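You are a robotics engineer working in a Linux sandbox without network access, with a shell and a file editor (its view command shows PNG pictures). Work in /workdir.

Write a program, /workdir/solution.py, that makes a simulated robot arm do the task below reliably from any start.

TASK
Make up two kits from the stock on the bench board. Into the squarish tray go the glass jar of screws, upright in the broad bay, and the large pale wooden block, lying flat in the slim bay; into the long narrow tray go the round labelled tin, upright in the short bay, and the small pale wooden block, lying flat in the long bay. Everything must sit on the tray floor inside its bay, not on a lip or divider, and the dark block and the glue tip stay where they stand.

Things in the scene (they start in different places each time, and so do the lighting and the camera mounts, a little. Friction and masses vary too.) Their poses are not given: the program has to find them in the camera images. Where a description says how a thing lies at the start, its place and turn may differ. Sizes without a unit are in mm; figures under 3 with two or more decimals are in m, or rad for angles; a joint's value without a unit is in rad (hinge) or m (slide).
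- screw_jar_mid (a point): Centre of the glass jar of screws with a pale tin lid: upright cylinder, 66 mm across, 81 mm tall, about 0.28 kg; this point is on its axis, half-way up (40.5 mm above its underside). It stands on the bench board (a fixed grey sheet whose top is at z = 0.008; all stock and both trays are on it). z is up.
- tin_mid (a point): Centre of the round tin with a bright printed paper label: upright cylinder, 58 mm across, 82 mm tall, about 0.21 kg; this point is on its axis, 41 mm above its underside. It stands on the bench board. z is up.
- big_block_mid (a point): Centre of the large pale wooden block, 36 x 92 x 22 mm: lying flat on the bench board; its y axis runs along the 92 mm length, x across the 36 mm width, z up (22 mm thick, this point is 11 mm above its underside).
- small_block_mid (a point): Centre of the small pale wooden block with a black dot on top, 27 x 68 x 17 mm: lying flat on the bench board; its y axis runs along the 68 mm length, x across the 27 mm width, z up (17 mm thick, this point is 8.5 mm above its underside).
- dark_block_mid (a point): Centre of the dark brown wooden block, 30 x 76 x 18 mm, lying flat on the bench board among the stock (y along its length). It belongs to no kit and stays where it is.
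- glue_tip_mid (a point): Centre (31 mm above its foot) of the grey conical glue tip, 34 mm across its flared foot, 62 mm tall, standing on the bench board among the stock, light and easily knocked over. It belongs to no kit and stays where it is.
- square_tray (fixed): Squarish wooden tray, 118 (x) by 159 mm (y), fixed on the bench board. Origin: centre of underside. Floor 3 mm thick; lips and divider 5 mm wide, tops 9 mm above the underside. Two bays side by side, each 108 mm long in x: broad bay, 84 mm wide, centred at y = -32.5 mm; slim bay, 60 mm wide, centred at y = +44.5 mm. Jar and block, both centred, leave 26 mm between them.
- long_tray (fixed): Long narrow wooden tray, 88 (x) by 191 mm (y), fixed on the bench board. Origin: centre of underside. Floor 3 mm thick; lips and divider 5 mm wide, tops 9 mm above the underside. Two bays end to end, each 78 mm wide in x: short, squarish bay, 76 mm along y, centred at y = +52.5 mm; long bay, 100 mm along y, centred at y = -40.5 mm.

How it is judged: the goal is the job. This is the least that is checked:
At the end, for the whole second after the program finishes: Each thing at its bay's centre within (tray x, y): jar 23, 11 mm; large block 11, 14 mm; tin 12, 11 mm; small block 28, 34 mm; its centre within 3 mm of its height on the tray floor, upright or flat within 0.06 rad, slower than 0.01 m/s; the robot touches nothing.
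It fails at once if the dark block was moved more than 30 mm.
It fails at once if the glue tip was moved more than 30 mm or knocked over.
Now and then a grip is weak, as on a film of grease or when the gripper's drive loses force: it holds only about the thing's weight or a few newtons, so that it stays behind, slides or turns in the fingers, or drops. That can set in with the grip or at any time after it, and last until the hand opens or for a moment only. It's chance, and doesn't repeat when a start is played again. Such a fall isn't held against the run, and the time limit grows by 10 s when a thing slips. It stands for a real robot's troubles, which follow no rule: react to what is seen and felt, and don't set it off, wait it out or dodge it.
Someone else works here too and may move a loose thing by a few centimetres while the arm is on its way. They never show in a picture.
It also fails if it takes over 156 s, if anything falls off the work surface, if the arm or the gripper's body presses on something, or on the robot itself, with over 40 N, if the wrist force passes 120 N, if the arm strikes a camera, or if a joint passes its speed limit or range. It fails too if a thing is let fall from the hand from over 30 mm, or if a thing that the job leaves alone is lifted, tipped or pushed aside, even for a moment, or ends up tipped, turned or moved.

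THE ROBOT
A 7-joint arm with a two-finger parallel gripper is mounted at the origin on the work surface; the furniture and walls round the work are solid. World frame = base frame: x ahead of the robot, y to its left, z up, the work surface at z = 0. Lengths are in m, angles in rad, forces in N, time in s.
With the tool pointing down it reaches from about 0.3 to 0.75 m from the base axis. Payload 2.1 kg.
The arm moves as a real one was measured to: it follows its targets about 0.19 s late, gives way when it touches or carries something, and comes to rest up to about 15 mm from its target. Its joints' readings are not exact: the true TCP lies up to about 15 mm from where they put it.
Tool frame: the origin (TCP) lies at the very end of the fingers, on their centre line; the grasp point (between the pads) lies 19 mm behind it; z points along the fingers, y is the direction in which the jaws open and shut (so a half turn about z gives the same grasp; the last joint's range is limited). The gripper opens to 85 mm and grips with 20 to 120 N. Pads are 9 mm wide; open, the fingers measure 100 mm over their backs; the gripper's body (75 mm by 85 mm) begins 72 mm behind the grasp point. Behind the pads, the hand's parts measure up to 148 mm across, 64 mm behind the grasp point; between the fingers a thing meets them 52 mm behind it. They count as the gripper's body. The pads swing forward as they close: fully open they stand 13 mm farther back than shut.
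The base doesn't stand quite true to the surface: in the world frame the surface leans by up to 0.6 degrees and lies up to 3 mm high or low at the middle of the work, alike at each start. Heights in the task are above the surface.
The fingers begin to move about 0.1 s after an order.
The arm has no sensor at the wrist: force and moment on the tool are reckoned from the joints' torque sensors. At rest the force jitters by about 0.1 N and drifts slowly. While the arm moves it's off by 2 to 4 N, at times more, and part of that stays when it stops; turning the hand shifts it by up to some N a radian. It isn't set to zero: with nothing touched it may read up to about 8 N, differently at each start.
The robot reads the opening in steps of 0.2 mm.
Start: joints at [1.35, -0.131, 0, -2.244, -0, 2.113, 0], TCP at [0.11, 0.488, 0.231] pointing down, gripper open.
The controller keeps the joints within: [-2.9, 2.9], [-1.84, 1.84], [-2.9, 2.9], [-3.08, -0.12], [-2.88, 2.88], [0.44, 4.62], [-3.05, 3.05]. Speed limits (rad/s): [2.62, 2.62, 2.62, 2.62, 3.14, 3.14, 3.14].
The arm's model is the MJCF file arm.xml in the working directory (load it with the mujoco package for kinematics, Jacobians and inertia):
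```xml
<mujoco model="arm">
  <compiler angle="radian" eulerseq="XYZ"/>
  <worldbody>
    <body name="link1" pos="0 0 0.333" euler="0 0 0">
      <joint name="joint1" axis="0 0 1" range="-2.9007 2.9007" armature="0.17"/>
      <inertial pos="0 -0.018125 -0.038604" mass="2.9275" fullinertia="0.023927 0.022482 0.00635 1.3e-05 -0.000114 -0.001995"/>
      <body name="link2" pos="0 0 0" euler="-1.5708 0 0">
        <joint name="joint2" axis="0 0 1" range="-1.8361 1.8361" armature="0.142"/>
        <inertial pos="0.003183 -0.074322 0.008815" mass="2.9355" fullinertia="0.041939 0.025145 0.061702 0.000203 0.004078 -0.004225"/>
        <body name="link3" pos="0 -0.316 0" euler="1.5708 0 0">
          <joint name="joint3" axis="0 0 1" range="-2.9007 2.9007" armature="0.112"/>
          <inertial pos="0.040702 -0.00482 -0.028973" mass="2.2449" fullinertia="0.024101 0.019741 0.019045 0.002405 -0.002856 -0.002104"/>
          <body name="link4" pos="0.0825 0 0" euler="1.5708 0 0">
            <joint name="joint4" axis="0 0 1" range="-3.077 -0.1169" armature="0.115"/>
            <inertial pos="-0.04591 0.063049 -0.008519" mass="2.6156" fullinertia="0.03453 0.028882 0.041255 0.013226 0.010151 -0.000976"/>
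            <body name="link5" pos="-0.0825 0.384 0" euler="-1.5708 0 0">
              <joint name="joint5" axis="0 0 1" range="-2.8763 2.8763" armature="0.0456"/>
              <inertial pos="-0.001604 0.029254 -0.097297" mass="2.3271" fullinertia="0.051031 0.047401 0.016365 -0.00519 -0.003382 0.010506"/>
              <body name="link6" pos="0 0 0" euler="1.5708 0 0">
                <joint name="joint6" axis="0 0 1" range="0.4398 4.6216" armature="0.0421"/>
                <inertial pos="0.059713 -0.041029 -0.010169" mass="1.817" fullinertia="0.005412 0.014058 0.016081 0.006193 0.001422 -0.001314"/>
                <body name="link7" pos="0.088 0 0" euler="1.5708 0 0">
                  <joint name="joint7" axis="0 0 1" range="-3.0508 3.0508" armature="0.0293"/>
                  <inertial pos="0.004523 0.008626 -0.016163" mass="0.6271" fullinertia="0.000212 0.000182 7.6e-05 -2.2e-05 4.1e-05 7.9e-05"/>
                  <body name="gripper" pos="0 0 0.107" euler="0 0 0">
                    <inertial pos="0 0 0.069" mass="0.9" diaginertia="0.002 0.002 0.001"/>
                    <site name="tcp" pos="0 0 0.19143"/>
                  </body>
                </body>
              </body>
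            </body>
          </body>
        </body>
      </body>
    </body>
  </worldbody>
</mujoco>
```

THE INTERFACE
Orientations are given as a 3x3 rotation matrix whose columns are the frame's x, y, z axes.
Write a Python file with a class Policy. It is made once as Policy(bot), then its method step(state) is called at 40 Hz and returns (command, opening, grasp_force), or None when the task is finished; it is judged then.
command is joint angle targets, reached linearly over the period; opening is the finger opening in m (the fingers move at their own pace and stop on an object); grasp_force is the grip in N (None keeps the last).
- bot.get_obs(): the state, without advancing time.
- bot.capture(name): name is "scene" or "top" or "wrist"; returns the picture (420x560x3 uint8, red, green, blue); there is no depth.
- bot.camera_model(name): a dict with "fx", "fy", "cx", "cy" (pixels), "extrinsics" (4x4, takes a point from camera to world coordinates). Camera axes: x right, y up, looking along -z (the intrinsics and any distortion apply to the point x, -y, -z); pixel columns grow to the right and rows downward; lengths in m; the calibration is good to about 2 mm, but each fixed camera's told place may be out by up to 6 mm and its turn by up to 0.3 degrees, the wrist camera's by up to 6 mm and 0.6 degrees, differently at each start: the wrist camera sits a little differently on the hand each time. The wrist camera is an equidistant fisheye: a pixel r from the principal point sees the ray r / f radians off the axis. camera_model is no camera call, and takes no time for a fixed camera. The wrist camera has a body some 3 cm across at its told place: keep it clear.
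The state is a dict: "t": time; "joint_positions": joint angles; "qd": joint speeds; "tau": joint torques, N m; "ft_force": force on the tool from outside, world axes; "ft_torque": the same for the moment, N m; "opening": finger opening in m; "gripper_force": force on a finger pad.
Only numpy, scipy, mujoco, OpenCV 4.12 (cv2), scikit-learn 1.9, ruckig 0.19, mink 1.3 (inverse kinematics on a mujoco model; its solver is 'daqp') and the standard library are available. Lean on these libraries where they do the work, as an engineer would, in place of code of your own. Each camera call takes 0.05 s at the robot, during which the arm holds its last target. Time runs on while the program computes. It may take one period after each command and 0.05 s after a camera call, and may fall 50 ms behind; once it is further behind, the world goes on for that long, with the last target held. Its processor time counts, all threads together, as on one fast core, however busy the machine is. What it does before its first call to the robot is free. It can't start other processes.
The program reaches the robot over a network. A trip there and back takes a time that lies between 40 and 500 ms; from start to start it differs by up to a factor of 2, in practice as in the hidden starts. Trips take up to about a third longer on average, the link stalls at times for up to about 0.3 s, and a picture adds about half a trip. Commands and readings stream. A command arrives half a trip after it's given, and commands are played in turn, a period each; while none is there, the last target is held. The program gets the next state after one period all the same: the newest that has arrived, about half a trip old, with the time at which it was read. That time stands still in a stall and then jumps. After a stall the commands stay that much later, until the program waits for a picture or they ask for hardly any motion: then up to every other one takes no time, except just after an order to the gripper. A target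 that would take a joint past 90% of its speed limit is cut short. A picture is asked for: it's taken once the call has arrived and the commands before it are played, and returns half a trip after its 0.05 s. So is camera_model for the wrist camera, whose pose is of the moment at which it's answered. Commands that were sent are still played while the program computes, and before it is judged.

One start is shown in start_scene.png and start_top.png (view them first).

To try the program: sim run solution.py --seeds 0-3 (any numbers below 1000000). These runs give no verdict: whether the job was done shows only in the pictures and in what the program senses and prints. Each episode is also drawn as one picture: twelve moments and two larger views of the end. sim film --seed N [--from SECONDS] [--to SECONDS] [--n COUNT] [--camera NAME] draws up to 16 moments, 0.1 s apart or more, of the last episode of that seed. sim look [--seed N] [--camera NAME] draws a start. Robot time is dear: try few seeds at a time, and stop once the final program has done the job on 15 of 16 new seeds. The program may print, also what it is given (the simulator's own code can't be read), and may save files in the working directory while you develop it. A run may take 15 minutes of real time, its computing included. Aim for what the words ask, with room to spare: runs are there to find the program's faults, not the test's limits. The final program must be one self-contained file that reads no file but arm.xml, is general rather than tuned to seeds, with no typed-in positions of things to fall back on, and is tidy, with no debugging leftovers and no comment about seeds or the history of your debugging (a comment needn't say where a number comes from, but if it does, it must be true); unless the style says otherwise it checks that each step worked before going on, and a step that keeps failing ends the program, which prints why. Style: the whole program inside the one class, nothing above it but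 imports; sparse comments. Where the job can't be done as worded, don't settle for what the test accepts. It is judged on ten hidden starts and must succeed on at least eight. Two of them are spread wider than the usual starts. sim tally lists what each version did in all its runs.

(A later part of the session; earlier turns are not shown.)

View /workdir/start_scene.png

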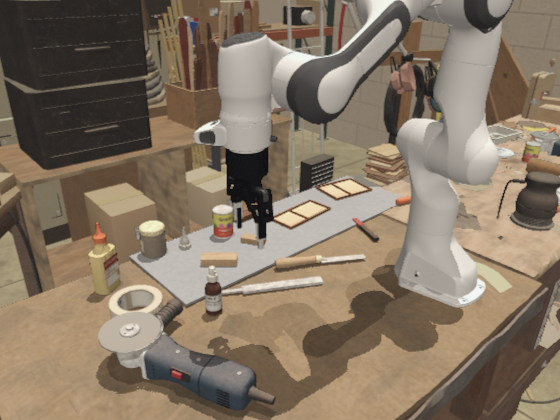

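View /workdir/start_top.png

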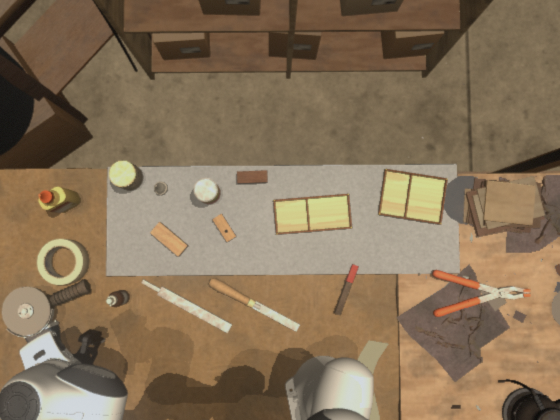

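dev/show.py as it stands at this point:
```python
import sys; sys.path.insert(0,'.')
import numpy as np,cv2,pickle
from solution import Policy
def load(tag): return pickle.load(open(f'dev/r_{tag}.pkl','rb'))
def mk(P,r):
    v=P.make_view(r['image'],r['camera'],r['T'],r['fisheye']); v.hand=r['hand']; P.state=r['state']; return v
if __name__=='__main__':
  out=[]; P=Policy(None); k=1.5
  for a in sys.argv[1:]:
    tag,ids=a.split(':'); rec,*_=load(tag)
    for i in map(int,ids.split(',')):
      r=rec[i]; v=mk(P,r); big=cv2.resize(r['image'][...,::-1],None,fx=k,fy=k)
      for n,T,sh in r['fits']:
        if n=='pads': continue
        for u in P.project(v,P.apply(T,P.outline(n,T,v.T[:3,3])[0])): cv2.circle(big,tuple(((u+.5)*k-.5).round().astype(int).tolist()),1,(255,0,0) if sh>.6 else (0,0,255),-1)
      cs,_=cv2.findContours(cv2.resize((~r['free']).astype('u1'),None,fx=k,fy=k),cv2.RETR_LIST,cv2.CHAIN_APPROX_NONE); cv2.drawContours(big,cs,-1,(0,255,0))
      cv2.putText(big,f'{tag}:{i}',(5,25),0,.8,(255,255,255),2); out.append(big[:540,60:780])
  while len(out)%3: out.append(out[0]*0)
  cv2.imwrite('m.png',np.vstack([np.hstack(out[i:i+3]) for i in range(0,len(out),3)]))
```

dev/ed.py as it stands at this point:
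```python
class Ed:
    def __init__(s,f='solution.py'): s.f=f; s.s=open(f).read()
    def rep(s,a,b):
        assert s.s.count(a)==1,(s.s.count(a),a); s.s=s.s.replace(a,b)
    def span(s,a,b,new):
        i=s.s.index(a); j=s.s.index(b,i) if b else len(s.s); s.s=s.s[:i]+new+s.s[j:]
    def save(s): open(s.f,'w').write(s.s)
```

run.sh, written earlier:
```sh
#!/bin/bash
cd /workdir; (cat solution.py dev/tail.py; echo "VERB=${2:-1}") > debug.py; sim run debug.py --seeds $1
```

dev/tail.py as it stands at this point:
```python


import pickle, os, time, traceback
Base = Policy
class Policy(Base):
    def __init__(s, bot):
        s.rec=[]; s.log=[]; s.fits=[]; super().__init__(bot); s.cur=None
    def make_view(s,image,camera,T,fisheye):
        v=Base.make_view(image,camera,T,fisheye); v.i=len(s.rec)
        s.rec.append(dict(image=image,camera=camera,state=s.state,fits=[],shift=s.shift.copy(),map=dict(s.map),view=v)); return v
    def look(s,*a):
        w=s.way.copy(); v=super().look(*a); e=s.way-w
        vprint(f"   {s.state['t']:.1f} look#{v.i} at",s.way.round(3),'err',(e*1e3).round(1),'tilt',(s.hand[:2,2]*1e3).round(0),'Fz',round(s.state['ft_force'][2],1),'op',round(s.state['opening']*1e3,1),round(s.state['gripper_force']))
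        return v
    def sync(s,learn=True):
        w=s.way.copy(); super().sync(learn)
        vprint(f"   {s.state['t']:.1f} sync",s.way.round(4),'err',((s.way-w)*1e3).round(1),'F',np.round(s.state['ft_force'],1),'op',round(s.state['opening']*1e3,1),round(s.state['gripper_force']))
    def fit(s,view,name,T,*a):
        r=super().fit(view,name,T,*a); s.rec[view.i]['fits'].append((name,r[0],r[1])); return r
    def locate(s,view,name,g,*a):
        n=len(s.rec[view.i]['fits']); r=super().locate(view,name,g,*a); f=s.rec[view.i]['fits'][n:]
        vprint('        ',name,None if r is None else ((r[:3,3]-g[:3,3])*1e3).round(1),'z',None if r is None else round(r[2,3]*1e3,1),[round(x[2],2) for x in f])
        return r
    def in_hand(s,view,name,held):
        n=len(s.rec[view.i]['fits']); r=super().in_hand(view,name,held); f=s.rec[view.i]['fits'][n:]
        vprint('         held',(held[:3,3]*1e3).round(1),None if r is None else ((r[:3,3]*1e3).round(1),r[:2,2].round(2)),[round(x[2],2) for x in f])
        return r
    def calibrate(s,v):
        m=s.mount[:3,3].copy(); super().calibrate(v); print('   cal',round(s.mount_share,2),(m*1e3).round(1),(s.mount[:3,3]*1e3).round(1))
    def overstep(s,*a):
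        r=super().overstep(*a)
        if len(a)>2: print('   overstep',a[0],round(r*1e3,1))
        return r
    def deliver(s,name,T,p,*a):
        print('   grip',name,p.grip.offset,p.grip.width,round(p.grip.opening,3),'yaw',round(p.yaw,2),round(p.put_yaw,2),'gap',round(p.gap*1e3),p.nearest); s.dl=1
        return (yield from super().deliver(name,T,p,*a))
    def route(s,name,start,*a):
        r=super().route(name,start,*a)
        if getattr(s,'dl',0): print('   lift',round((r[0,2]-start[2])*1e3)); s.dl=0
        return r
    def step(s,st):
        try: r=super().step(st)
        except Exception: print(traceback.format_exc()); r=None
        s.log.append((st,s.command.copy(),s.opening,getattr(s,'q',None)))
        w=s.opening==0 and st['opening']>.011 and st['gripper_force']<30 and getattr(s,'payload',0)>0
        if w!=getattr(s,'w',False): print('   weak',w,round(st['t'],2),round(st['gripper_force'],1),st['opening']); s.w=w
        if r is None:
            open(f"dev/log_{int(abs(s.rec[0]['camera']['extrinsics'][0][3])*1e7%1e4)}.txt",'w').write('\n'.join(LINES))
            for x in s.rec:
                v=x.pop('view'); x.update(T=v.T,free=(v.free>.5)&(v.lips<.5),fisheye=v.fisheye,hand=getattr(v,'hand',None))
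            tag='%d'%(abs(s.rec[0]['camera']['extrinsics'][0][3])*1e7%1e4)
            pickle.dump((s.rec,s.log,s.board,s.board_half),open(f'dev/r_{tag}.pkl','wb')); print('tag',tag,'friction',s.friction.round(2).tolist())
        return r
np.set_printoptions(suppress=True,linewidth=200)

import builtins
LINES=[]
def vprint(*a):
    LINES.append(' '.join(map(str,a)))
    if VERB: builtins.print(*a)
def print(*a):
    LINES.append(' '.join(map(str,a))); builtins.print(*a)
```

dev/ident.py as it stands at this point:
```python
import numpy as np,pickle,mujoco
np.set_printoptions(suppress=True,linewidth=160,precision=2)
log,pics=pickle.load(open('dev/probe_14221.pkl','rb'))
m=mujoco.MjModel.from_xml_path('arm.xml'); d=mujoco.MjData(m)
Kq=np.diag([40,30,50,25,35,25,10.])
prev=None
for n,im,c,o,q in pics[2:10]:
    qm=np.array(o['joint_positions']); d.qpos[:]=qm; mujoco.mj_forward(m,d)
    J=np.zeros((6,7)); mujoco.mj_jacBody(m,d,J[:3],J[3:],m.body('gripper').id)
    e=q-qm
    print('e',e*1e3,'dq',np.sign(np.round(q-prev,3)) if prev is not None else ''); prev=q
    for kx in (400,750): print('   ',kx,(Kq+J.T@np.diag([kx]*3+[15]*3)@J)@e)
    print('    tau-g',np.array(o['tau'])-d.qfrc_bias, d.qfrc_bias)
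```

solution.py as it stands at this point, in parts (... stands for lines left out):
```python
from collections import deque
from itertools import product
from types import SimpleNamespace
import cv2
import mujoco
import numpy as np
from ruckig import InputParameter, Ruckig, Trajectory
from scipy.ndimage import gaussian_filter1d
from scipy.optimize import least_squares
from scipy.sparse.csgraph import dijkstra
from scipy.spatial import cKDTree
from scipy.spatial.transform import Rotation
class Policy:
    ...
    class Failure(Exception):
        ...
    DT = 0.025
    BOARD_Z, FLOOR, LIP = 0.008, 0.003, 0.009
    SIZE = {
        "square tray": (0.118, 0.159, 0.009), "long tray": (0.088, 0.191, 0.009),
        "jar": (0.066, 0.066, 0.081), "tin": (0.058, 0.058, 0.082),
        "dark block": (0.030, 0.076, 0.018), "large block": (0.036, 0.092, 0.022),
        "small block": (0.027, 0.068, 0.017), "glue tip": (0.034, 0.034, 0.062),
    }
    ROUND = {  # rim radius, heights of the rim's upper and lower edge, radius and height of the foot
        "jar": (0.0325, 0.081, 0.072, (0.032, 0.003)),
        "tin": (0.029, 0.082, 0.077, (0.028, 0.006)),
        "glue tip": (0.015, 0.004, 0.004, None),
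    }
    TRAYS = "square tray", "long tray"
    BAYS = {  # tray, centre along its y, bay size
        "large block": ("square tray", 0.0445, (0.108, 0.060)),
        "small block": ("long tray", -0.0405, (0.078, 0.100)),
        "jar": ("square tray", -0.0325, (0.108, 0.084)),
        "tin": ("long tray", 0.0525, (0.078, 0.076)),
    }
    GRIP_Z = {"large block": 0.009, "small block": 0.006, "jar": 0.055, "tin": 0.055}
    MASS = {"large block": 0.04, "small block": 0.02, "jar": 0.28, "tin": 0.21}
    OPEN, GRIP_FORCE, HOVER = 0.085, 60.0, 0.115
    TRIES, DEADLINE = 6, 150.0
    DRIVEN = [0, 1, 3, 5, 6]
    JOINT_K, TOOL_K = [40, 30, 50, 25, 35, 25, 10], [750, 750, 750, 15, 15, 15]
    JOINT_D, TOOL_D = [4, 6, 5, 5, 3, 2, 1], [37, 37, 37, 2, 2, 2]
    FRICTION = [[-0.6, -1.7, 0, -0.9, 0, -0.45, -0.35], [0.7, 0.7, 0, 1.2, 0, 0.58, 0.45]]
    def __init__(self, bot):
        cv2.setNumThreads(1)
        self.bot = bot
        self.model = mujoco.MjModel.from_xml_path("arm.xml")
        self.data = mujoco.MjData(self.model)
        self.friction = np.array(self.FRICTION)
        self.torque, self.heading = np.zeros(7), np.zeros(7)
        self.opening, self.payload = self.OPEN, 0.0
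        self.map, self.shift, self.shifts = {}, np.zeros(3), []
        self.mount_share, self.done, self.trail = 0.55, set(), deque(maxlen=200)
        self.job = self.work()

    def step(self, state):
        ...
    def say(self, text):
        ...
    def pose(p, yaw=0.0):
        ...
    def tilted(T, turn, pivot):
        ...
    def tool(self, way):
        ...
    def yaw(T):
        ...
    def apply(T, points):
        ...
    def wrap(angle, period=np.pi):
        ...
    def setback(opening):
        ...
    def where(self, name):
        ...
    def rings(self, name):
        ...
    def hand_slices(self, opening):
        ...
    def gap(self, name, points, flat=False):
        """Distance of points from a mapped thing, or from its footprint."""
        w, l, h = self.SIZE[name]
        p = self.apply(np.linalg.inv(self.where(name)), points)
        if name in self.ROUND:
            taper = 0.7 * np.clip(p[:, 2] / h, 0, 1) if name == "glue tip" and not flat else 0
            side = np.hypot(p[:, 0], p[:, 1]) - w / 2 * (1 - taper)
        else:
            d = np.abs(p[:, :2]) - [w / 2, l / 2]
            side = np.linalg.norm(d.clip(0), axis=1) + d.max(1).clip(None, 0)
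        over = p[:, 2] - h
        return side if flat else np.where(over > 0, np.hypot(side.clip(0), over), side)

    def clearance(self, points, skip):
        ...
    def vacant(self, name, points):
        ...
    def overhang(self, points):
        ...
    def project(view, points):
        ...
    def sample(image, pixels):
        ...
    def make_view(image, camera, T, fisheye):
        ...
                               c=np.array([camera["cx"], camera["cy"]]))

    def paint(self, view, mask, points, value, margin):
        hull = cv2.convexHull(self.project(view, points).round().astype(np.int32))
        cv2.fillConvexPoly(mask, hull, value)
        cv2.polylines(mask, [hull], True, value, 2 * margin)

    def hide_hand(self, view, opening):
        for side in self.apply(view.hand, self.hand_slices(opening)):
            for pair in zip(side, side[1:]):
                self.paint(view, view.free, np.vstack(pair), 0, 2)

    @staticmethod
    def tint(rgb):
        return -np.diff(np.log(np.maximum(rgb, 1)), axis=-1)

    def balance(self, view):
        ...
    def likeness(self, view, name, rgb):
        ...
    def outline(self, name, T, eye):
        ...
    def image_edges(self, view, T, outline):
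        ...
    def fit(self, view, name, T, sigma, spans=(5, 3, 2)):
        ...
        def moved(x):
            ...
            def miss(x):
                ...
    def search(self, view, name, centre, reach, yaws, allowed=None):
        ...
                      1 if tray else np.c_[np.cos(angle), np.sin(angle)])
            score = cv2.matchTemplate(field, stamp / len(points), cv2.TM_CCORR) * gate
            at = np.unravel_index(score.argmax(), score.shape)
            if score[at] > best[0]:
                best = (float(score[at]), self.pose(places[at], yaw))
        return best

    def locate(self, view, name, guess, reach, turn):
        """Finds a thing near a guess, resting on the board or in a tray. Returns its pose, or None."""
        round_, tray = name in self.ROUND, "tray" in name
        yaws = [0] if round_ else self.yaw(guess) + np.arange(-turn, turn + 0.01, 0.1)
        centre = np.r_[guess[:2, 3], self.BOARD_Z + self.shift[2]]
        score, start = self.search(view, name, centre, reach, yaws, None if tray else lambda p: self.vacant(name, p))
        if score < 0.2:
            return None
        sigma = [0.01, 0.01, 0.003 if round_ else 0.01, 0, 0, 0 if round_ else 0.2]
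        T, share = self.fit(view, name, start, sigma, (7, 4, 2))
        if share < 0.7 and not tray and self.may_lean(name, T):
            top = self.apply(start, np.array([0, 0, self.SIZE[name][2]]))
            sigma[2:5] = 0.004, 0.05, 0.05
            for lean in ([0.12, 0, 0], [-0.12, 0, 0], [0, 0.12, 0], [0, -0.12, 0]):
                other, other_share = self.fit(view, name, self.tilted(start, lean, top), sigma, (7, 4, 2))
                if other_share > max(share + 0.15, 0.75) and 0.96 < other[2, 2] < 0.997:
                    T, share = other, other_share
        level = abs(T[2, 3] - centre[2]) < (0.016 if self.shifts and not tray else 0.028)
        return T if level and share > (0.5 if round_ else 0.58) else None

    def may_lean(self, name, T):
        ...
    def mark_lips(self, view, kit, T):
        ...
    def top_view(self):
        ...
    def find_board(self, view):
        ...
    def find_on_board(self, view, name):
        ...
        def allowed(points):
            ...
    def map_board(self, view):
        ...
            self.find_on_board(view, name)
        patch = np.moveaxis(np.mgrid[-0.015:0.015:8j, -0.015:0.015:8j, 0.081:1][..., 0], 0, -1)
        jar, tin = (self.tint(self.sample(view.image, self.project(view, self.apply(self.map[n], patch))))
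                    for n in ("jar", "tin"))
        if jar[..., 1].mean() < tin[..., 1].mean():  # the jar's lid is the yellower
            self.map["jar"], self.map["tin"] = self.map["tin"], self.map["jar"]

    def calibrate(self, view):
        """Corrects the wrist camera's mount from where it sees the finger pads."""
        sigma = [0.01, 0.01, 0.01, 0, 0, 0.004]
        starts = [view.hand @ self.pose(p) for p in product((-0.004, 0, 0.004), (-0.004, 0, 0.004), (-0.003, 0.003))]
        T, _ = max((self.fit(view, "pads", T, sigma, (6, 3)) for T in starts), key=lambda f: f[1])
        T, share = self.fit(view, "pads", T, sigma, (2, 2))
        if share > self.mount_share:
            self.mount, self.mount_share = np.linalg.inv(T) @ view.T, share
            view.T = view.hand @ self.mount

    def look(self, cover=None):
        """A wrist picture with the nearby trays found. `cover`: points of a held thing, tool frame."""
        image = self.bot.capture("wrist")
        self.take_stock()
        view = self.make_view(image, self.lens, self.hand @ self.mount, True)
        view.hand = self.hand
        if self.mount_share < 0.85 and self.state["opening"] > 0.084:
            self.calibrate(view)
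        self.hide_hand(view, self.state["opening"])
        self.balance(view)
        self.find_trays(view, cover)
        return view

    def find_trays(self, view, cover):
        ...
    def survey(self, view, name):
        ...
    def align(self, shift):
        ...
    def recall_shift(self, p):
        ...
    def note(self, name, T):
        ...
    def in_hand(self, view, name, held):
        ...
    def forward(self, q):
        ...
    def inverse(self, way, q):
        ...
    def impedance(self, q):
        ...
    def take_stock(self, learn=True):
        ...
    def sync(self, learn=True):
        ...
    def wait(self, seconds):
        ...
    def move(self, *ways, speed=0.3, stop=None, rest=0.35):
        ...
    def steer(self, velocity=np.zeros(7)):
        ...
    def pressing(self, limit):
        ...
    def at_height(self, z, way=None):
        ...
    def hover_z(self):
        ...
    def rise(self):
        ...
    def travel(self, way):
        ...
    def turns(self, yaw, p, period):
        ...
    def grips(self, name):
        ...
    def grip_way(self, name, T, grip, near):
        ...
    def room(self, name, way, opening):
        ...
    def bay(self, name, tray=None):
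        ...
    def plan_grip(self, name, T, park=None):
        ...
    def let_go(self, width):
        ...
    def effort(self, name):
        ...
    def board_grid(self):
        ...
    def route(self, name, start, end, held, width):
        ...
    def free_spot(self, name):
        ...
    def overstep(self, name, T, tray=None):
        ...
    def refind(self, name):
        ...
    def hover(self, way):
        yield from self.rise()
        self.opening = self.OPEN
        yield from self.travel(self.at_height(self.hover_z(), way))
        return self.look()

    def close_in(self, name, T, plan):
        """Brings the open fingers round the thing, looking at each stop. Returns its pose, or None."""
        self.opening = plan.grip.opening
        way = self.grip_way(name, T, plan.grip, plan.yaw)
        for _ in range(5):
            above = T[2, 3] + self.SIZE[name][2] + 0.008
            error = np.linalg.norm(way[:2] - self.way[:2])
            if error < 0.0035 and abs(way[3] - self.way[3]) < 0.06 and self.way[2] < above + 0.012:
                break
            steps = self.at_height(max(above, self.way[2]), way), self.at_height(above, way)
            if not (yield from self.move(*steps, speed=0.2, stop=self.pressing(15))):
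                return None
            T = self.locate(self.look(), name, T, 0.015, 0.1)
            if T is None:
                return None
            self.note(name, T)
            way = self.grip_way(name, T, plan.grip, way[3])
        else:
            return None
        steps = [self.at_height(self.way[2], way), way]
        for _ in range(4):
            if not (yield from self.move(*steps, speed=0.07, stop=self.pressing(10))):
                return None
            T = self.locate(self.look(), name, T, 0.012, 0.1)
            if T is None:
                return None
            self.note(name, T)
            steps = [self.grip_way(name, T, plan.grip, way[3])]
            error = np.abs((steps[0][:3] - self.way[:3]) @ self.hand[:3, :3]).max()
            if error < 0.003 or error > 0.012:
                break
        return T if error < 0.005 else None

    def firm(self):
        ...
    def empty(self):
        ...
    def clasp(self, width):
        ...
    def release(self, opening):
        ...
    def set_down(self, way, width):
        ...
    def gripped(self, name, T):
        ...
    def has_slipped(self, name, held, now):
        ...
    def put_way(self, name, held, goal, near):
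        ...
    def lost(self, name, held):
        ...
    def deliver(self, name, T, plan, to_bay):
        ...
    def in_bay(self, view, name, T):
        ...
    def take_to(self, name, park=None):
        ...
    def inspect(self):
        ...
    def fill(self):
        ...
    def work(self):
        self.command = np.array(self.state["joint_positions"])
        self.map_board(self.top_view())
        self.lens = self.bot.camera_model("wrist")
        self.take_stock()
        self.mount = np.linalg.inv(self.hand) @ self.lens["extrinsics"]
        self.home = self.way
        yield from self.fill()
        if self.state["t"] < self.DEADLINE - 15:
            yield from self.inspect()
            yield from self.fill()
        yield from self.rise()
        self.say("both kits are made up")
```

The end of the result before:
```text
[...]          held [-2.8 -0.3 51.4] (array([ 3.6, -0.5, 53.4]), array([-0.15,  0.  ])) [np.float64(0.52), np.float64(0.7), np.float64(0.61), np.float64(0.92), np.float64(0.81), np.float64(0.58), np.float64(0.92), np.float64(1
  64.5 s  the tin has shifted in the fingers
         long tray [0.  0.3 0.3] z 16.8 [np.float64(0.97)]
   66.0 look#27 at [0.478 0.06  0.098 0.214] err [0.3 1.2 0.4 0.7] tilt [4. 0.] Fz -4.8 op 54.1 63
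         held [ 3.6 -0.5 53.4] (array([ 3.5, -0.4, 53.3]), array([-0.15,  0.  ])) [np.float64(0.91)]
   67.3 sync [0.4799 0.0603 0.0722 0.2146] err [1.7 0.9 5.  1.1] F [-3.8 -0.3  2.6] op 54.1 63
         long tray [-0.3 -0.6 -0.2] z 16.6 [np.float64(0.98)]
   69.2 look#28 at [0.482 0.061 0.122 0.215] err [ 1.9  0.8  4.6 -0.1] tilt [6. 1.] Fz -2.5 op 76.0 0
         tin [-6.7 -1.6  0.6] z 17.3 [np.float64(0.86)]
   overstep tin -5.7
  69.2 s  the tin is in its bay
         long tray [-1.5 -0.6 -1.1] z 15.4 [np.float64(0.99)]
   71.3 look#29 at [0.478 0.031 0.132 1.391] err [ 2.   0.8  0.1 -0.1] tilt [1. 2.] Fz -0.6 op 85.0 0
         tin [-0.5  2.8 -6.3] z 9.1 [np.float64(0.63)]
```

```bash
cd /workdir; sed -i 's/round(x\[2\],2) for x in f/round(float(x[2]),2) for x in f/' dev/tail.py; python dev/show.py 8959:10,11,12 1504:3,4,5 8005:26,29,5
```

View /workdir/m.png

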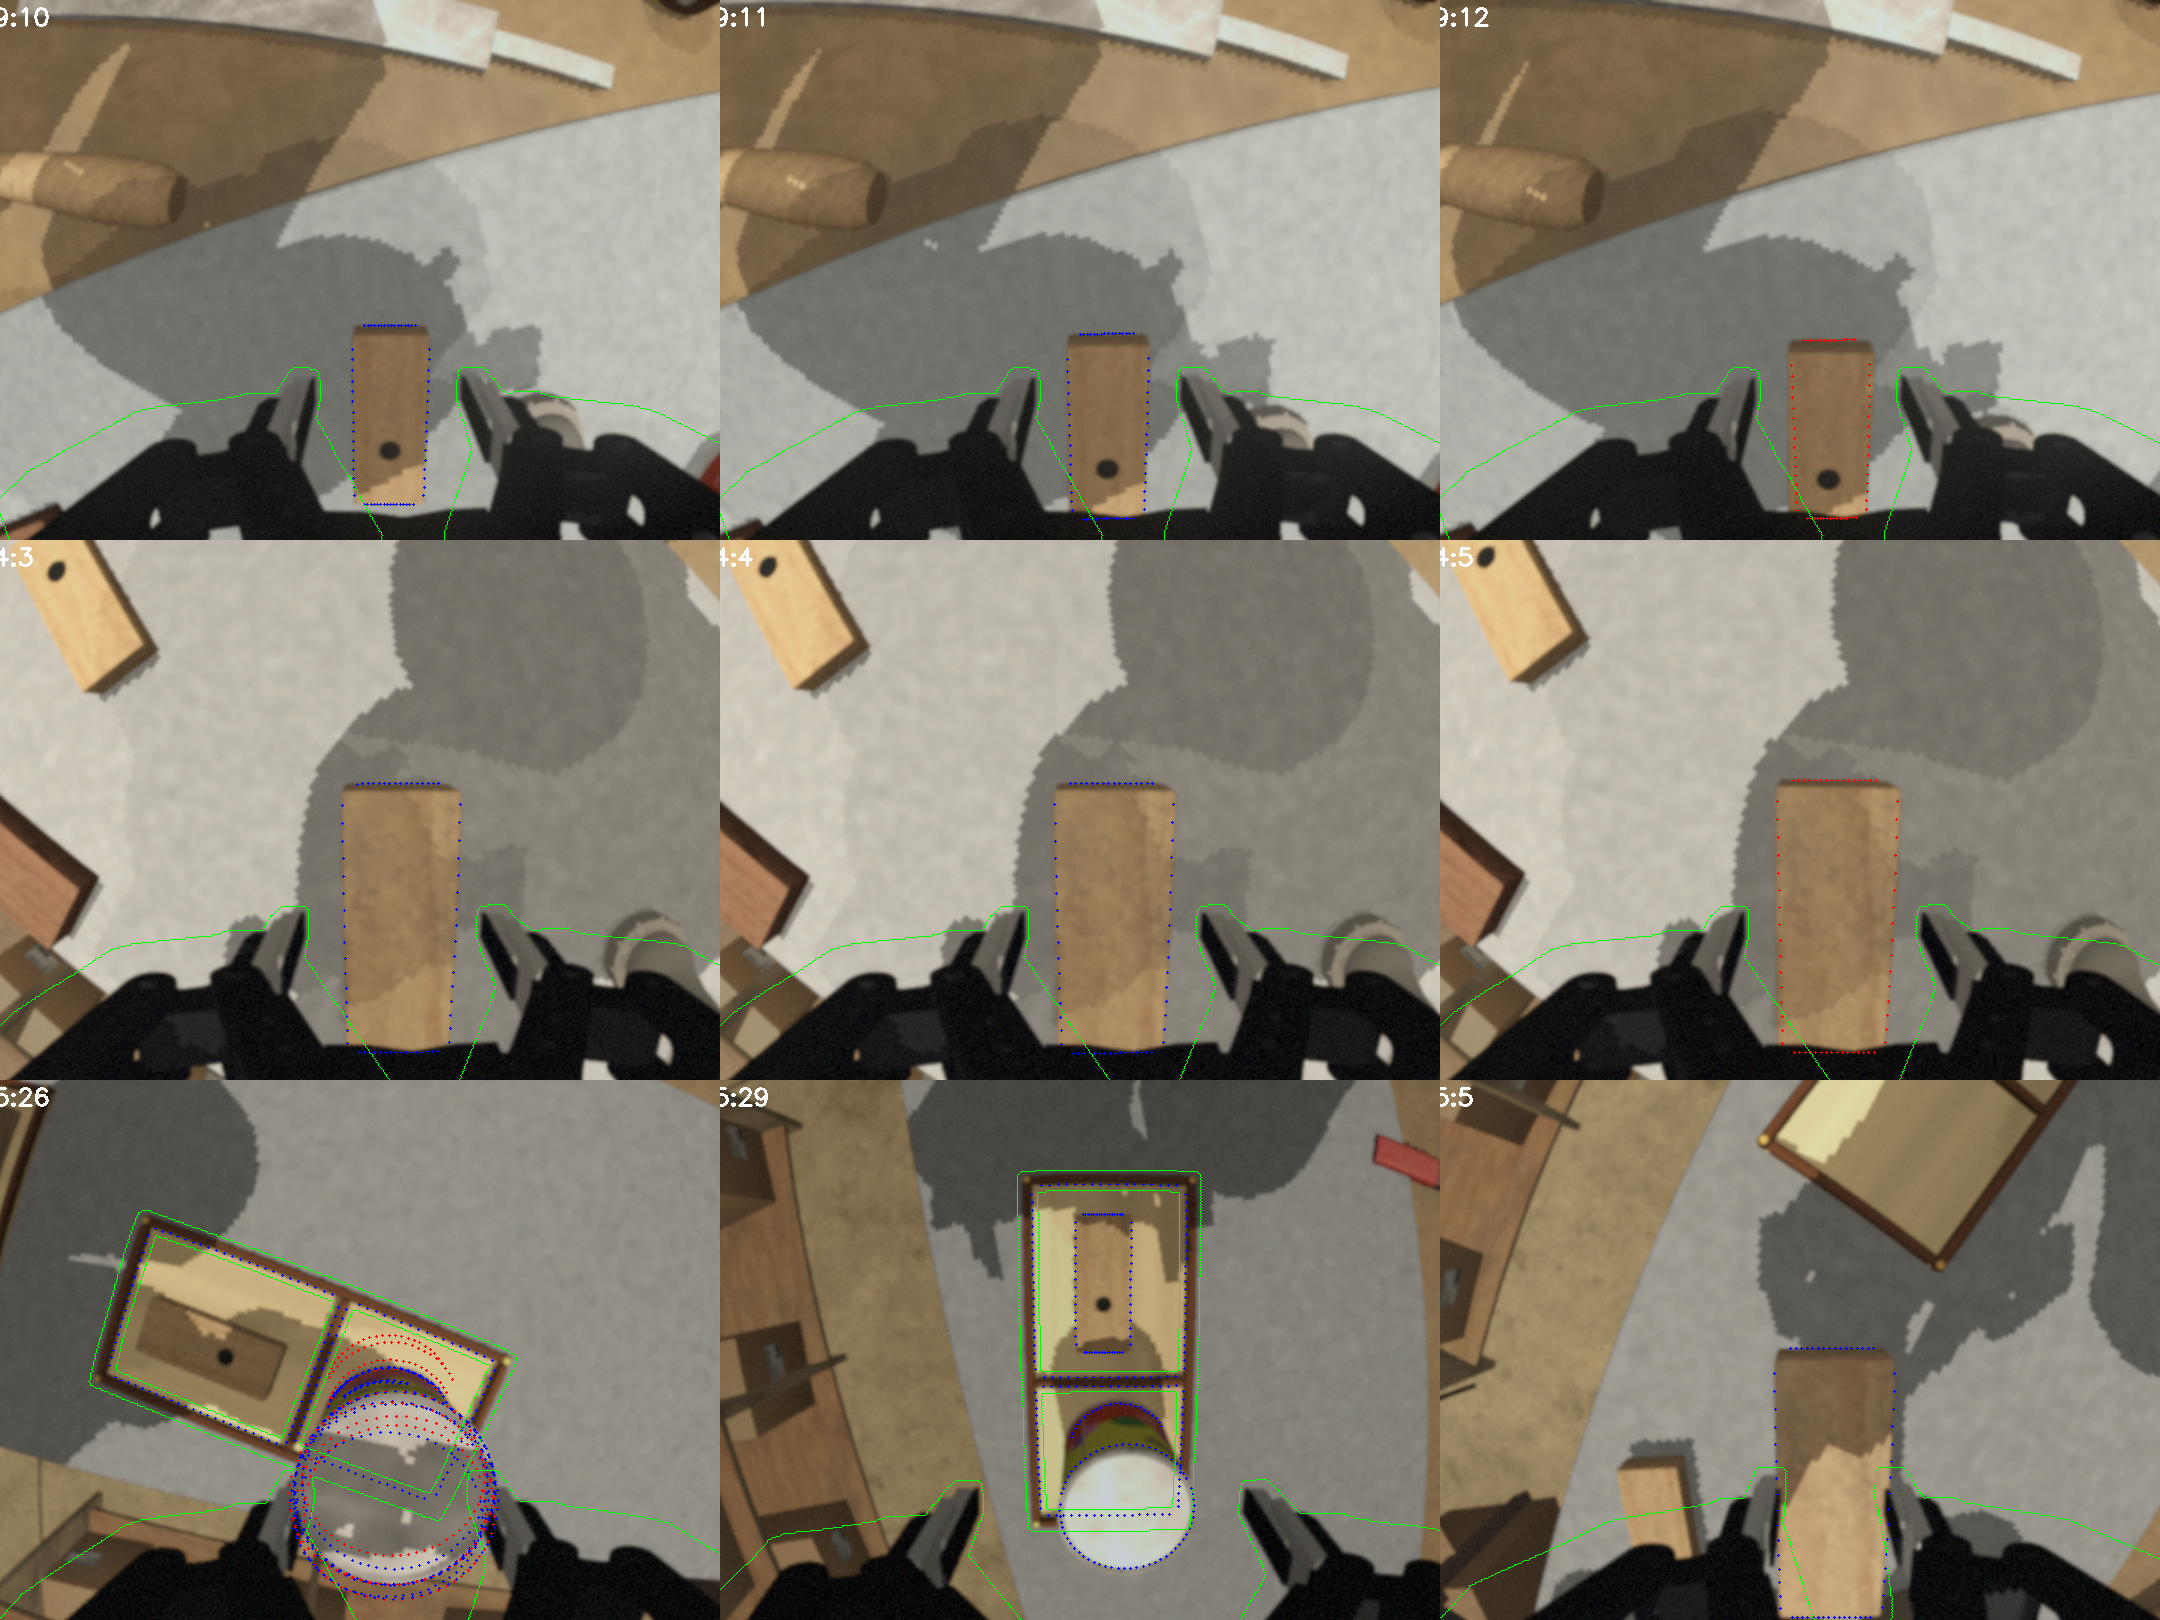

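```bash
cd /workdir; python - <<'E'
import sys; sys.path.insert(0,'dev')
from ed import Ed
e=Ed(); rep,span=e.rep,e.span
rep('''    def hide_hand(self, view, opening):
''','''    def hide_hand(self, view, opening):
        palm = np.array(list(product((-0.03, 0.03), (-0.04, 0, 0.04), (-0.114, -0.14))))
        self.paint(view, view.free, self.apply(view.hand, palm), 0, 3)
''')
rep("def locate(self, view, name, guess, reach, turn):","def locate(self, view, name, guess, reach, turn, keep_height=False):")
rep("centre = np.r_[guess[:2, 3], self.BOARD_Z + self.shift[2]]","centre = np.r_[guess[:2, 3], guess[2, 3] if keep_height else self.BOARD_Z + self.shift[2]]")
rep("sigma = [0.01, 0.01, 0.003 if round_ else 0.01,","sigma = [0.01, 0.01, 0 if keep_height else 0.003 if round_ else 0.01,")
rep("T = self.locate(self.look(), name, T, 0.012, 0.1)","T = self.locate(self.look(), name, T, 0.012, 0.1, keep_height=True)")
span("    def calibrate(","    def look(",'''    def calibrate(self, view):
        """Corrects the wrist camera's mount from where it sees the black finger pads.

        The brightest value of each pixel over the pictures so far clears dark things from behind them.
        """
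        self.brightest = np.maximum(self.brightest, view.image)
        still = SimpleNamespace(**{**vars(view), "image": self.brightest, "T": self.told_mount})
        sigma = [0.01, 0.01, 0.01, 0, 0, 0.004]
        fits = [self.fit(still, "pads", self.pose(p), sigma, (6, 3))
                for p in product((-0.004, 0, 0.004), (-0.004, 0, 0.004), (-0.003, 0.003))]
        T, _ = max(fits, key=lambda fit: fit[1] - 100 * max(np.linalg.norm(fit[0][:3, 3]) - 0.008, 0))
        T, share = self.fit(still, "pads", T, sigma, (2, 2))
        if share > 0.85 and np.linalg.norm(T[:3, 3]) < 0.012:
            self.mount, self.calibrated = np.linalg.inv(T) @ self.told_mount, True
            view.T = view.hand @ self.mount

''')
rep('if self.mount_share < 0.85 and self.state["opening"] > 0.084:','if not self.calibrated:')
rep("self.mount_share, self.done, self.trail = 0.55,","self.calibrated, self.done, self.trail = False,")
rep('''        yield from self.travel(self.at_height(self.hover_z(), way))
        return self.look()
''','''        for lift in (0, 0.03, 0.07, 0.12):
            yield from self.travel(self.at_height(self.hover_z() + lift, way) + [0, lift / 2, 0, 0])
            view = self.look()
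            if self.calibrated:
                return view
        raise self.Failure("the wrist camera can't make out the finger pads")
''')
rep('''        self.lens = self.bot.camera_model("wrist")
''','''        self.brightest = self.bot.capture("wrist").astype(np.float32) + 8
        self.lens = self.bot.camera_model("wrist")
''')
rep('self.mount = np.linalg.inv(self.hand) @ self.lens["extrinsics"]','self.mount = self.told_mount = np.linalg.inv(self.hand) @ self.lens["extrinsics"]')
e.save()
e=Ed('dev/tail.py'); e.rep("round(s.mount_share,2)","s.calibrated,round(s.rec[v.i]['fits'][-1][2],2)"); e.save()
E
cat > dev/cal.py <<'E'
import sys; sys.path.insert(0,'dev')
from show import *
np.set_printoptions(suppress=True,linewidth=200,precision=1)
log,pics=pickle.load(open('dev/probe_14221.pkl','rb')); P=Policy(None)
told=np.linalg.inv(P.forward(pics[2][3]['joint_positions']))@pics[2][2]['extrinsics']
out=[]
for tag,seed in (('a',0),('8005',2),('785',3),('8959',4),('1504',5)):
    rec,_,b,h=load(tag); n=0
    for i,r in enumerate(rec):
        if r['fisheye'] and r['state']['opening']>.084 and n<5:
            n+=1; P=Policy(None); P.told_mount=P.mount=told; P.brightest=cv2.imread(f'dev/wr_{seed}.png')[...,::-1].astype('f4')+8
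            sh=[]; f=P.fit
            def w(*a): x=f(*a); sh.append(round(x[1]*100)); return x
            P.fit=w; P.calibrate(mk(P,r)); print(tag,i,P.calibrated,P.mount[:3,3]*1e3,sh[-1],sorted(sh[:-1])[::-1])
    n=0
    for i,r in enumerate(rec[2:],2):
        if not r['fisheye']: continue
        P.map=r['map']; P.shift=r['shift']; v=mk(P,r); T=P.where('glue tip'); c=P.project(v,T[:3,3])
        if 40<c[0]<520 and 40<c[1]<300 and r['free'][int(c[1]),int(c[0])] and n<5 and np.linalg.norm(T[:2,3]-v.hand[:2,3])<.16:
            n+=1; big=cv2.resize(r['image'][...,::-1],None,fx=2,fy=2)
            for u in P.project(v,P.apply(T,np.vstack([P.rings('glue tip')[:32],[0,0,.062]]))): cv2.circle(big,tuple((u*2).round().astype(int).tolist()),1,(255,0,0),-1)
            big=cv2.copyMakeBorder(big,110,110,110,110,0); x,y=(c*2).astype(int); out.append(big[y:y+220,x:x+220])
while len(out)%7: out.append(out[0]*0)
cv2.imwrite('m.png',np.vstack([np.hstack(out[i:i+7]) for i in range(0,len(out),7)]))
E
python dev/replay.py 8959:11,12,16,17,20:S 1504:3,4,5:L 8005:28,29:T| cut -d' ' -f2-; python dev/cal.py
```

View /workdir/m.png

```text
11 ['s0.53', 100] (array([366.4, 331.5,  15.5]), array([0., 0.]), np.float64(263.4)) {}
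12 ['s0.47', 100] (array([366.6, 331.9,  15.8]), array([0., 0.]), np.float64(263.8)) {}
16 ['s0.52', 100] (array([366.3, 331.4,  15.4]), array([0., 0.]), np.float64(264.5)) {}
17 ['s0.47', 100] (array([366.2, 331.5,  15.3]), array([0., 0.]), np.float64(264.6)) {}
20 ['s0.50', 100] (array([366.5, 331.8,  15.8]), array([0., 0.]), np.float64(265.7)) {}
3 ['s0.61', 100] (array([454. , 289.9,  16.2]), array([0., 0.]), np.float64(280.7)) {}
4 ['s0.60', 100] (array([454.3, 290. ,  16.4]), array([0., 0.]), np.float64(280.8)) {}
5 ['s0.59', 100] (array([454.2, 290.2,  16.5]), array([0., 0.]), np.float64(281.0)) {}
28 ['s0.63', 86] (array([476.8,  59.4,  17.3]), array([0., 0.]), np.float64(-5.7)) {'long tray': 17}
29 ['s0.73', 63] (array([474.9,  61.8,   9.1]), array([0., 0.]), np.float64(-4.8)) {'long tray': 15}
a 1 True [ -71.9    7.1 -170.2] 92 [98, 97, 93, 93, 93, 92, 92, 75, 57, 52, 47, 43, 42, 40, 35, 33, 8, 5]
a 8 True [ -71.8    7.1 -170.1] 92 [100, 93, 92, 92, 92, 92, 57, 52, 50, 40, 40, 40, 33, 28, 25, 25, 10, 3]
a 15 True [ -71.9    7.  -170.3] 90 [90, 90, 88, 88, 88, 88, 87, 85, 65, 43, 42, 33, 25, 18, 17, 12, 10, 2]
a 16 True [ -71.9    7.  -170.3] 90 [92, 90, 90, 88, 87, 87, 73, 58, 47, 42, 33, 33, 33, 30, 25, 23, 22, 17]
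a 22 False [ -68.     4.9 -171.3] 83 [95, 90, 90, 90, 90, 88, 87, 85, 52, 43, 38, 37, 30, 30, 30, 27, 13, 5]
8005 1 True [ -73.     6.7 -172.9] 100 [100, 100, 100, 100, 88, 78, 73, 68, 52, 50, 50, 48, 47, 35, 30, 17, 15, 15]
8005 9 True [ -73.     6.8 -172.4] 100 [100, 100, 100, 100, 98, 85, 65, 63, 63, 55, 53, 52, 40, 38, 28, 20, 17, 10]
8005 15 True [ -73.1    6.9 -172.4] 100 [100, 100, 100, 100, 100, 87, 72, 70, 67, 67, 65, 53, 50, 42, 37, 35, 33, 25]
8005 16 True [ -73.1    6.8 -172.4] 100 [100, 100, 100, 100, 70, 68, 67, 63, 53, 53, 50, 48, 42, 37, 35, 35, 23, 12]
8005 17 True [ -73.1    6.8 -172.3] 100 [100, 100, 100, 100, 98, 68, 65, 63, 53, 53, 53, 52, 38, 32, 23, 22, 22, 10]
785 1 True [ -68.4    5.6 -169.1] 100 [100, 100, 100, 100, 100, 100, 100, 100, 93, 68, 50, 50, 50, 47, 42, 23, 23, 22]
785 9 True [ -68.4    5.6 -168.9] 100 [100, 100, 100, 100, 100, 100, 100, 100, 100, 100, 100, 55, 52, 43, 33, 32, 27, 25]
785 17 True [ -68.3    5.5 -169. ] 97 [100, 100, 100, 100, 100, 100, 100, 98, 95, 93, 82, 58, 58, 53, 50, 25, 25, 23]
785 18 True [ -68.3    5.5 -168.9] 92 [93, 93, 93, 92, 92, 92, 92, 92, 92, 90, 85, 58, 55, 52, 30, 30, 28, 22]
785 19 True [ -68.3    5.5 -169. ] 92 [93, 92, 92, 92, 92, 92, 92, 92, 90, 85, 58, 52, 47, 38, 33, 30, 18, 3]
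8959 1 False [ -68.     4.9 -171.3] 80 [85, 82, 82, 78, 78, 78, 75, 67, 67, 67, 65, 63, 58, 50, 45, 37, 25, 18]
8959 8 False [ -68.     4.9 -171.3] 83 [100, 98, 92, 92, 88, 85, 85, 85, 78, 70, 70, 67, 67, 65, 60, 57, 38, 27]
8959 13 False [ -68.     4.9 -171.3] 85 [100, 98, 90, 88, 85, 85, 85, 75, 73, 68, 67, 67, 65, 62, 57, 52, 32, 23]
8959 18 True [ -67.2    5.6 -176.4] 87 [100, 98, 93, 88, 88, 87, 87, 87, 80, 73, 67, 67, 65, 63, 40, 30, 25, 22]
8959 21 True [ -67.2    5.6 -176.5] 87 [100, 98, 90, 88, 87, 87, 85, 80, 78, 72, 72, 70, 67, 37, 35, 32, 25, 12]
1504 1 True [ -64.3    7.2 -174.4] 100 [100, 100, 100, 100, 100, 98, 93, 93, 88, 57, 48, 48, 47, 43, 38, 20, 12, 10]
1504 6 True [ -64.3    7.2 -174.2] 100 [100, 100, 100, 100, 100, 98, 93, 93, 92, 90, 55, 48, 47, 38, 33, 22, 12, 10]
1504 12 True [ -64.3    7.2 -174.6] 100 [100, 100, 100, 100, 100, 98, 92, 92, 85, 72, 58, 55, 45, 40, 33, 22, 20, 12]
1504 20 True [ -64.3    7.3 -174.1] 100 [100, 100, 100, 100, 100, 98, 95, 92, 65, 57, 50, 50, 47, 42, 42, 28, 13, 2]
1504 21 True [ -64.3    7.3 -174.1] 100 [100, 100, 100, 100, 100, 98, 93, 88, 78, 55, 53, 45, 45, 42, 33, 27, 18, 5]
```

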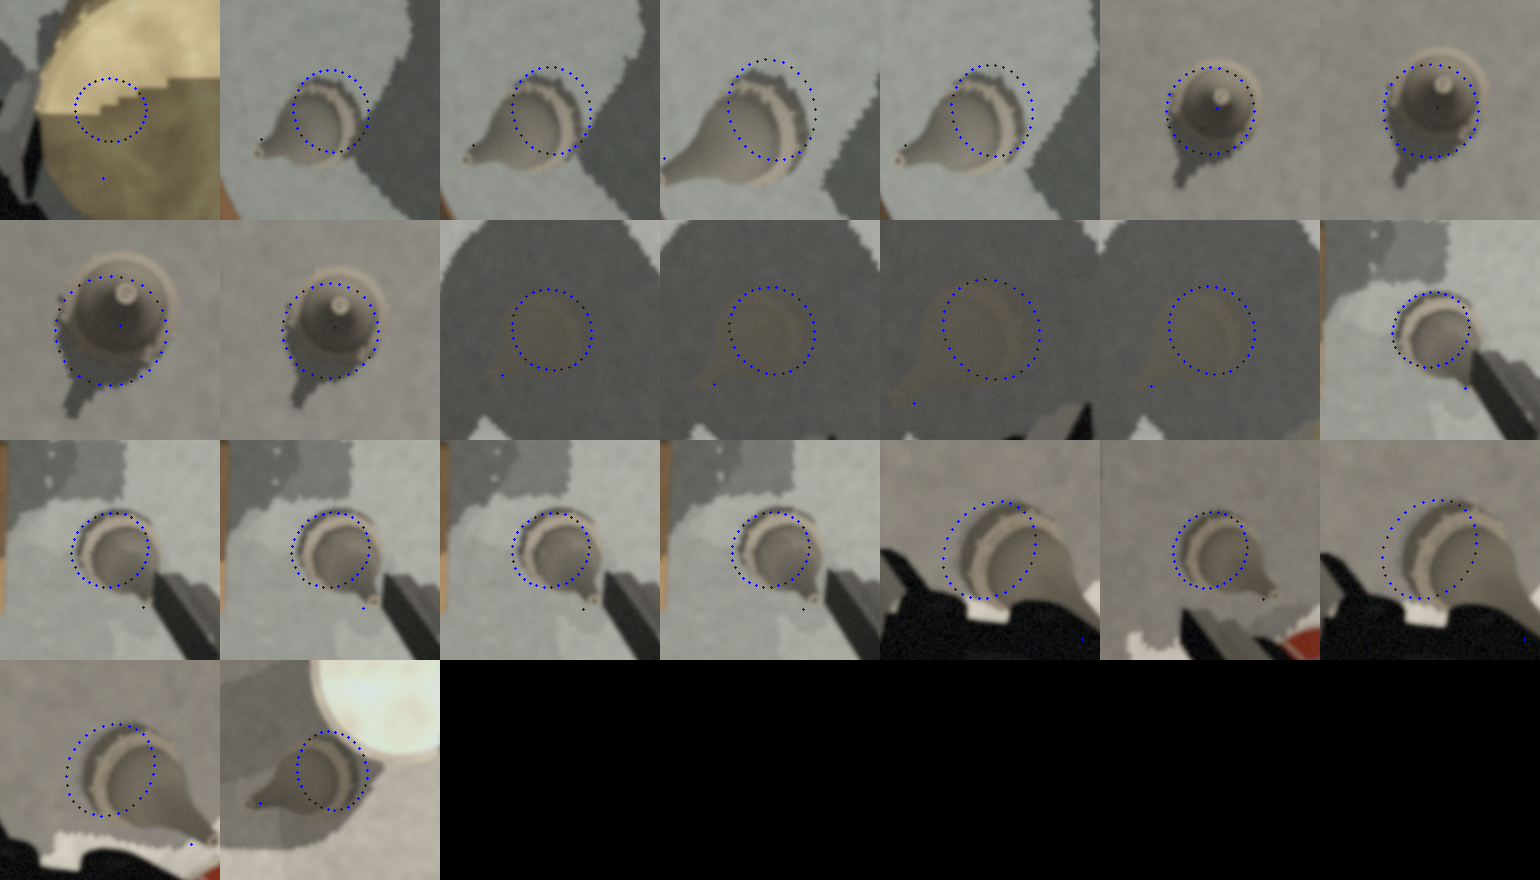

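```bash
cd /workdir; python - <<'E'
import sys; sys.path.insert(0,'dev')
from ed import Ed
e=Ed(); rep,span=e.rep,e.span
rep('''        T, _ = max(fits, key''','''        T, share = max(fits, key''')
rep('''        T, share = self.fit(still, "pads", T, sigma, (2, 2))
''','')
rep("sigma, (6, 3))\n","sigma, (6, 3, 3))\n")
rep("if share > 0.85 and np.l","if share > 0.88 and np.l")
rep('''            taper = 0.7 * np.clip(p[:, 2] / h, 0, 1) if name == "glue tip" and not flat else 0
            side = np.hypot(p[:, 0], p[:, 1]) - w / 2 * (1 - taper)
''','''            radius = w / 2
            if name == "glue tip":  # a cone, with a margin as only the top camera places it
                radius = 0.004 + (radius if flat else np.interp(p[:, 2], [0, h], [radius, 0.004]))
            side = np.hypot(p[:, 0], p[:, 1]) - radius
''')
e.save()
E
python dev/cal.py | cut -c1-90; time dev/run.sh 4,6,7,11 0
```

```text
a 1 True [ -71.6    7.4 -170.3] 7 [100, 100, 97, 97, 97, 92, 92, 92, 58, 55, 43, 40, 40, 3
a 8 True [ -71.8    7.3 -170.1] 7 [92, 92, 92, 92, 92, 92, 57, 57, 53, 50, 38, 38, 37, 32,
a 15 True [ -71.6    7.3 -170.4] 0 [100, 100, 90, 90, 90, 90, 88, 88, 58, 55, 52, 33, 30, 
a 16 True [ -71.3    7.3 -170.4] 20 [97, 90, 90, 90, 90, 88, 88, 55, 52, 50, 45, 37, 27, 2
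a 22 True [ -71.7    7.4 -170.1] 5 [100, 93, 90, 90, 90, 90, 90, 90, 50, 38, 32, 30, 30, 2
8005 1 True [ -72.6    6.6 -172.7] 37 [100, 100, 100, 100, 100, 100, 70, 68, 68, 65, 58, 5
8005 9 True [ -73.1    6.8 -172.4] 40 [100, 100, 100, 100, 100, 100, 80, 65, 65, 63, 52, 4
8005 15 True [ -73.1    6.7 -172.4] 68 [100, 100, 100, 100, 100, 100, 72, 72, 67, 65, 62, 
8005 16 True [ -73.     6.7 -172.6] 45 [100, 100, 100, 100, 100, 70, 57, 57, 57, 53, 53, 5
8005 17 True [ -72.6    6.5 -171.7] 57 [100, 100, 100, 100, 100, 100, 77, 68, 67, 65, 65, 
785 1 True [ -68.3    5.7 -168.9] 48 [100, 100, 100, 100, 100, 100, 100, 100, 100, 100, 57
785 9 True [ -68.4    5.7 -168.9] 100 [100, 100, 100, 100, 100, 100, 100, 100, 100, 100, 7
785 17 True [ -68.3    5.7 -169.2] 98 [100, 100, 100, 100, 98, 98, 98, 98, 98, 95, 87, 57,
785 18 True [ -68.4    5.7 -169.1] 92 [93, 92, 92, 92, 92, 92, 92, 92, 92, 92, 57, 55, 50,
785 19 True [ -68.3    5.6 -169. ] 32 [92, 92, 92, 92, 92, 92, 92, 92, 92, 90, 58, 57, 53,
8959 1 True [ -67.5    5.8 -176.5] 22 [93, 82, 80, 80, 78, 78, 78, 78, 68, 68, 67, 65, 65,
8959 8 True [ -67.2    6.  -174.8] 63 [100, 93, 93, 90, 88, 88, 85, 85, 85, 85, 72, 70, 68
8959 13 True [ -67.2    5.6 -177.1] 82 [95, 95, 92, 90, 88, 85, 85, 85, 85, 85, 72, 72, 70
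8959 18 True [ -67.2    5.7 -176.5] 23 [100, 100, 97, 93, 93, 88, 87, 87, 87, 87, 80, 75, 
8959 21 True [ -67.2    5.8 -176.6] 42 [100, 100, 95, 93, 87, 85, 85, 85, 85, 83, 75, 73, 
1504 1 True [ -64.3    7.2 -174.3] 43 [100, 100, 100, 100, 100, 100, 100, 100, 95, 82, 82,
1504 6 True [ -64.4    7.2 -174.3] 45 [100, 100, 100, 100, 100, 100, 100, 100, 100, 97, 87
1504 12 True [ -64.3    7.2 -174.5] 18 [100, 100, 100, 100, 100, 100, 98, 98, 98, 93, 53, 
1504 20 True [ -64.3    7.2 -174.1] 40 [100, 100, 100, 100, 100, 100, 100, 100, 97, 75, 62
1504 21 True [ -64.3    7.3 -174.1] 48 [100, 100, 100, 100, 100, 100, 100, 100, 98, 85, 53
seed 4: ran (9.55 s, 0.85 s of it while the program computed)
  peaks (forces smoothed over 0.04 s; joint_speed as a share of its limit): {'wrist_N': 3.72, 'joint_speed': 0.28}
  printed:
       cal True 0.28 [ -68.     4.9 -171.3] [ -67.5    5.8 -176.3]
    Traceback (most recent call last):
      File "/workdir/debug.py", line 1085, in step
        try: r=super().step(st)
               ~~~~~~~~~~~~^^^^
      File "/workdir/debug.py", line 72, in step
        next(self.job)
        ~~~~^^^^^^^^^^
      File "/workdir/debug.py", line 1038, in work
        yield from self.fill()
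      File "/workdir/debug.py", line 1028, in fill
        yield from self.take_to(min(ready, key=self.effort))
      File "/workdir/debug.py", line 995, in take_to
        T = yield from self.close_in(name, T, plan)
            ^^^^^^^^^^^^^^^^^^^^^^^^^^^^^^^^^^^^^^^
      File "/workdir/debug.py", line 841, in close_in
        T = self.locate(self.look(), name, T, 0.012, 0.1, keep_height=True)
    TypeError: Policy.locate() got an unexpected keyword argument 'keep_height'
    
    tag 8959 friction [[-0.51, -1.7, 0.0, -0.05, 0.0, -0.45, -0.35], [0.91, 0.14, 0.0, 1.39, 0.0, 0.8, 0.4]]
seed 6: ran (9.12 s, 1.09 s of it while the program computed)
  peaks (forces smoothed over 0.04 s; joint_speed as a share of its limit): {'wrist_N': 4.12, 'joint_speed': 0.32}
  printed:
       cal True 0.07 [ -68.     4.9 -171.3] [ -68.8    7.4 -167.2]
    Traceback (most recent call last):
      File "/workdir/debug.py", line 1085, in step
        try: r=super().step(st)
               ~~~~~~~~~~~~^^^^
      File "/workdir/debug.py", line 72, in step
        next(self.job)
        ~~~~^^^^^^^^^^
      File "/workdir/debug.py", line 1038, in work
        yield from self.fill()
      File "/workdir/debug.py", line 1028, in fill
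        yield from self.take_to(min(ready, key=self.effort))
      File "/workdir/debug.py", line 995, in take_to
        T = yield from self.close_in(name, T, plan)
            ^^^^^^^^^^^^^^^^^^^^^^^^^^^^^^^^^^^^^^^
      File "/workdir/debug.py", line 841, in close_in
        T = self.locate(self.look(), name, T, 0.012, 0.1, keep_height=True)
    TypeError: Policy.locate() got an unexpected keyword argument 'keep_height'
    
    tag 9253 friction [[-0.09, -1.7, 0.0, -0.07, 0.0, -0.45, -0.27], [1.33, 0.06, 0.0, 1.27, 0.0, 0.77, 0.45]]
seed 7: ran (9.07 s, 0.57 s of it while the program computed)
  peaks (forces smoothed over 0.04 s; joint_speed as a share of its limit): {'wrist_N': 3.92, 'joint_speed': 0.31}
  printed:
       cal True 0.48 [ -68.     4.9 -171.3] [ -68.8    4.  -170. ]
    Traceback (most recent call last):
      File "/workdir/debug.py", line 1085, in step
        try: r=super().step(st)
               ~~~~~~~~~~~~^^^^
      File "/workdir/debug.py", line 72, in step
        next(self.job)
        ~~~~^^^^^^^^^^
      File "/workdir/debug.py", line 1038, in work
        yield from self.fill()
      File "/workdir/debug.py", line 1028, in fill
        yield from self.take_to(min(ready, key=self.effort))
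      File "/workdir/debug.py", line 995, in take_to
        T = yield from self.close_in(name, T, plan)
            ^^^^^^^^^^^^^^^^^^^^^^^^^^^^^^^^^^^^^^^
      File "/workdir/debug.py", line 841, in close_in
        T = self.locate(self.look(), name, T, 0.012, 0.1, keep_height=True)
    TypeError: Policy.locate() got an unexpected keyword argument 'keep_height'
    
    tag 251 friction [[-0.02, -1.7, 0.0, -0.12, 0.0, -0.45, -0.35], [1.3, 0.12, 0.0, 1.32, 0.0, 0.75, 0.37]]
seed 11: ran (9.15 s, 1.05 s of it while the program computed)
  peaks (forces smoothed over 0.04 s; joint_speed as a share of its limit): {'wrist_N': 3.86, 'joint_speed': 0.33}
  printed:
       cal True 0.47 [ -68.     4.9 -171.3] [ -73.2    7.9 -173.8]
    Traceback (most recent call last):
      File "/workdir/debug.py", line 1085, in step
        try: r=super().step(st)
               ~~~~~~~~~~~~^^^^
      File "/workdir/debug.py", line 72, in step
        next(self.job)
        ~~~~^^^^^^^^^^
      File "/workdir/debug.py", line 1038, in work
        yield from self.fill()
      File "/workdir/debug.py", line 1028, in fill
        yield from self.take_to(min(ready, key=self.effort))
      File "/workdir/debug.py", line 995, in take_to
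        T = yield from self.close_in(name, T, plan)
            ^^^^^^^^^^^^^^^^^^^^^^^^^^^^^^^^^^^^^^^
      File "/workdir/debug.py", line 841, in close_in
        T = self.locate(self.look(), name, T, 0.012, 0.1, keep_height=True)
    TypeError: Policy.locate() got an unexpected keyword argument 'keep_height'
    
    tag 2260 friction [[-0.04, -1.7, 0.0, -0.09, 0.0, -0.45, -0.34], [0.7, 0.31, 0.0, 1.34, 0.0, 0.72, 0.45]]
seed 4 drawn, picture: /workdir/pics/film_15_4.png
seed 6 drawn, picture: /workdir/pics/film_15_6.png
seed 7 drawn, picture: /workdir/pics/film_15_7.png
seed 11 drawn, picture: /workdir/pics/film_15_11.png
4 run

real	0m48.782s
user	0m0.065s
sys	0m0.019s
```

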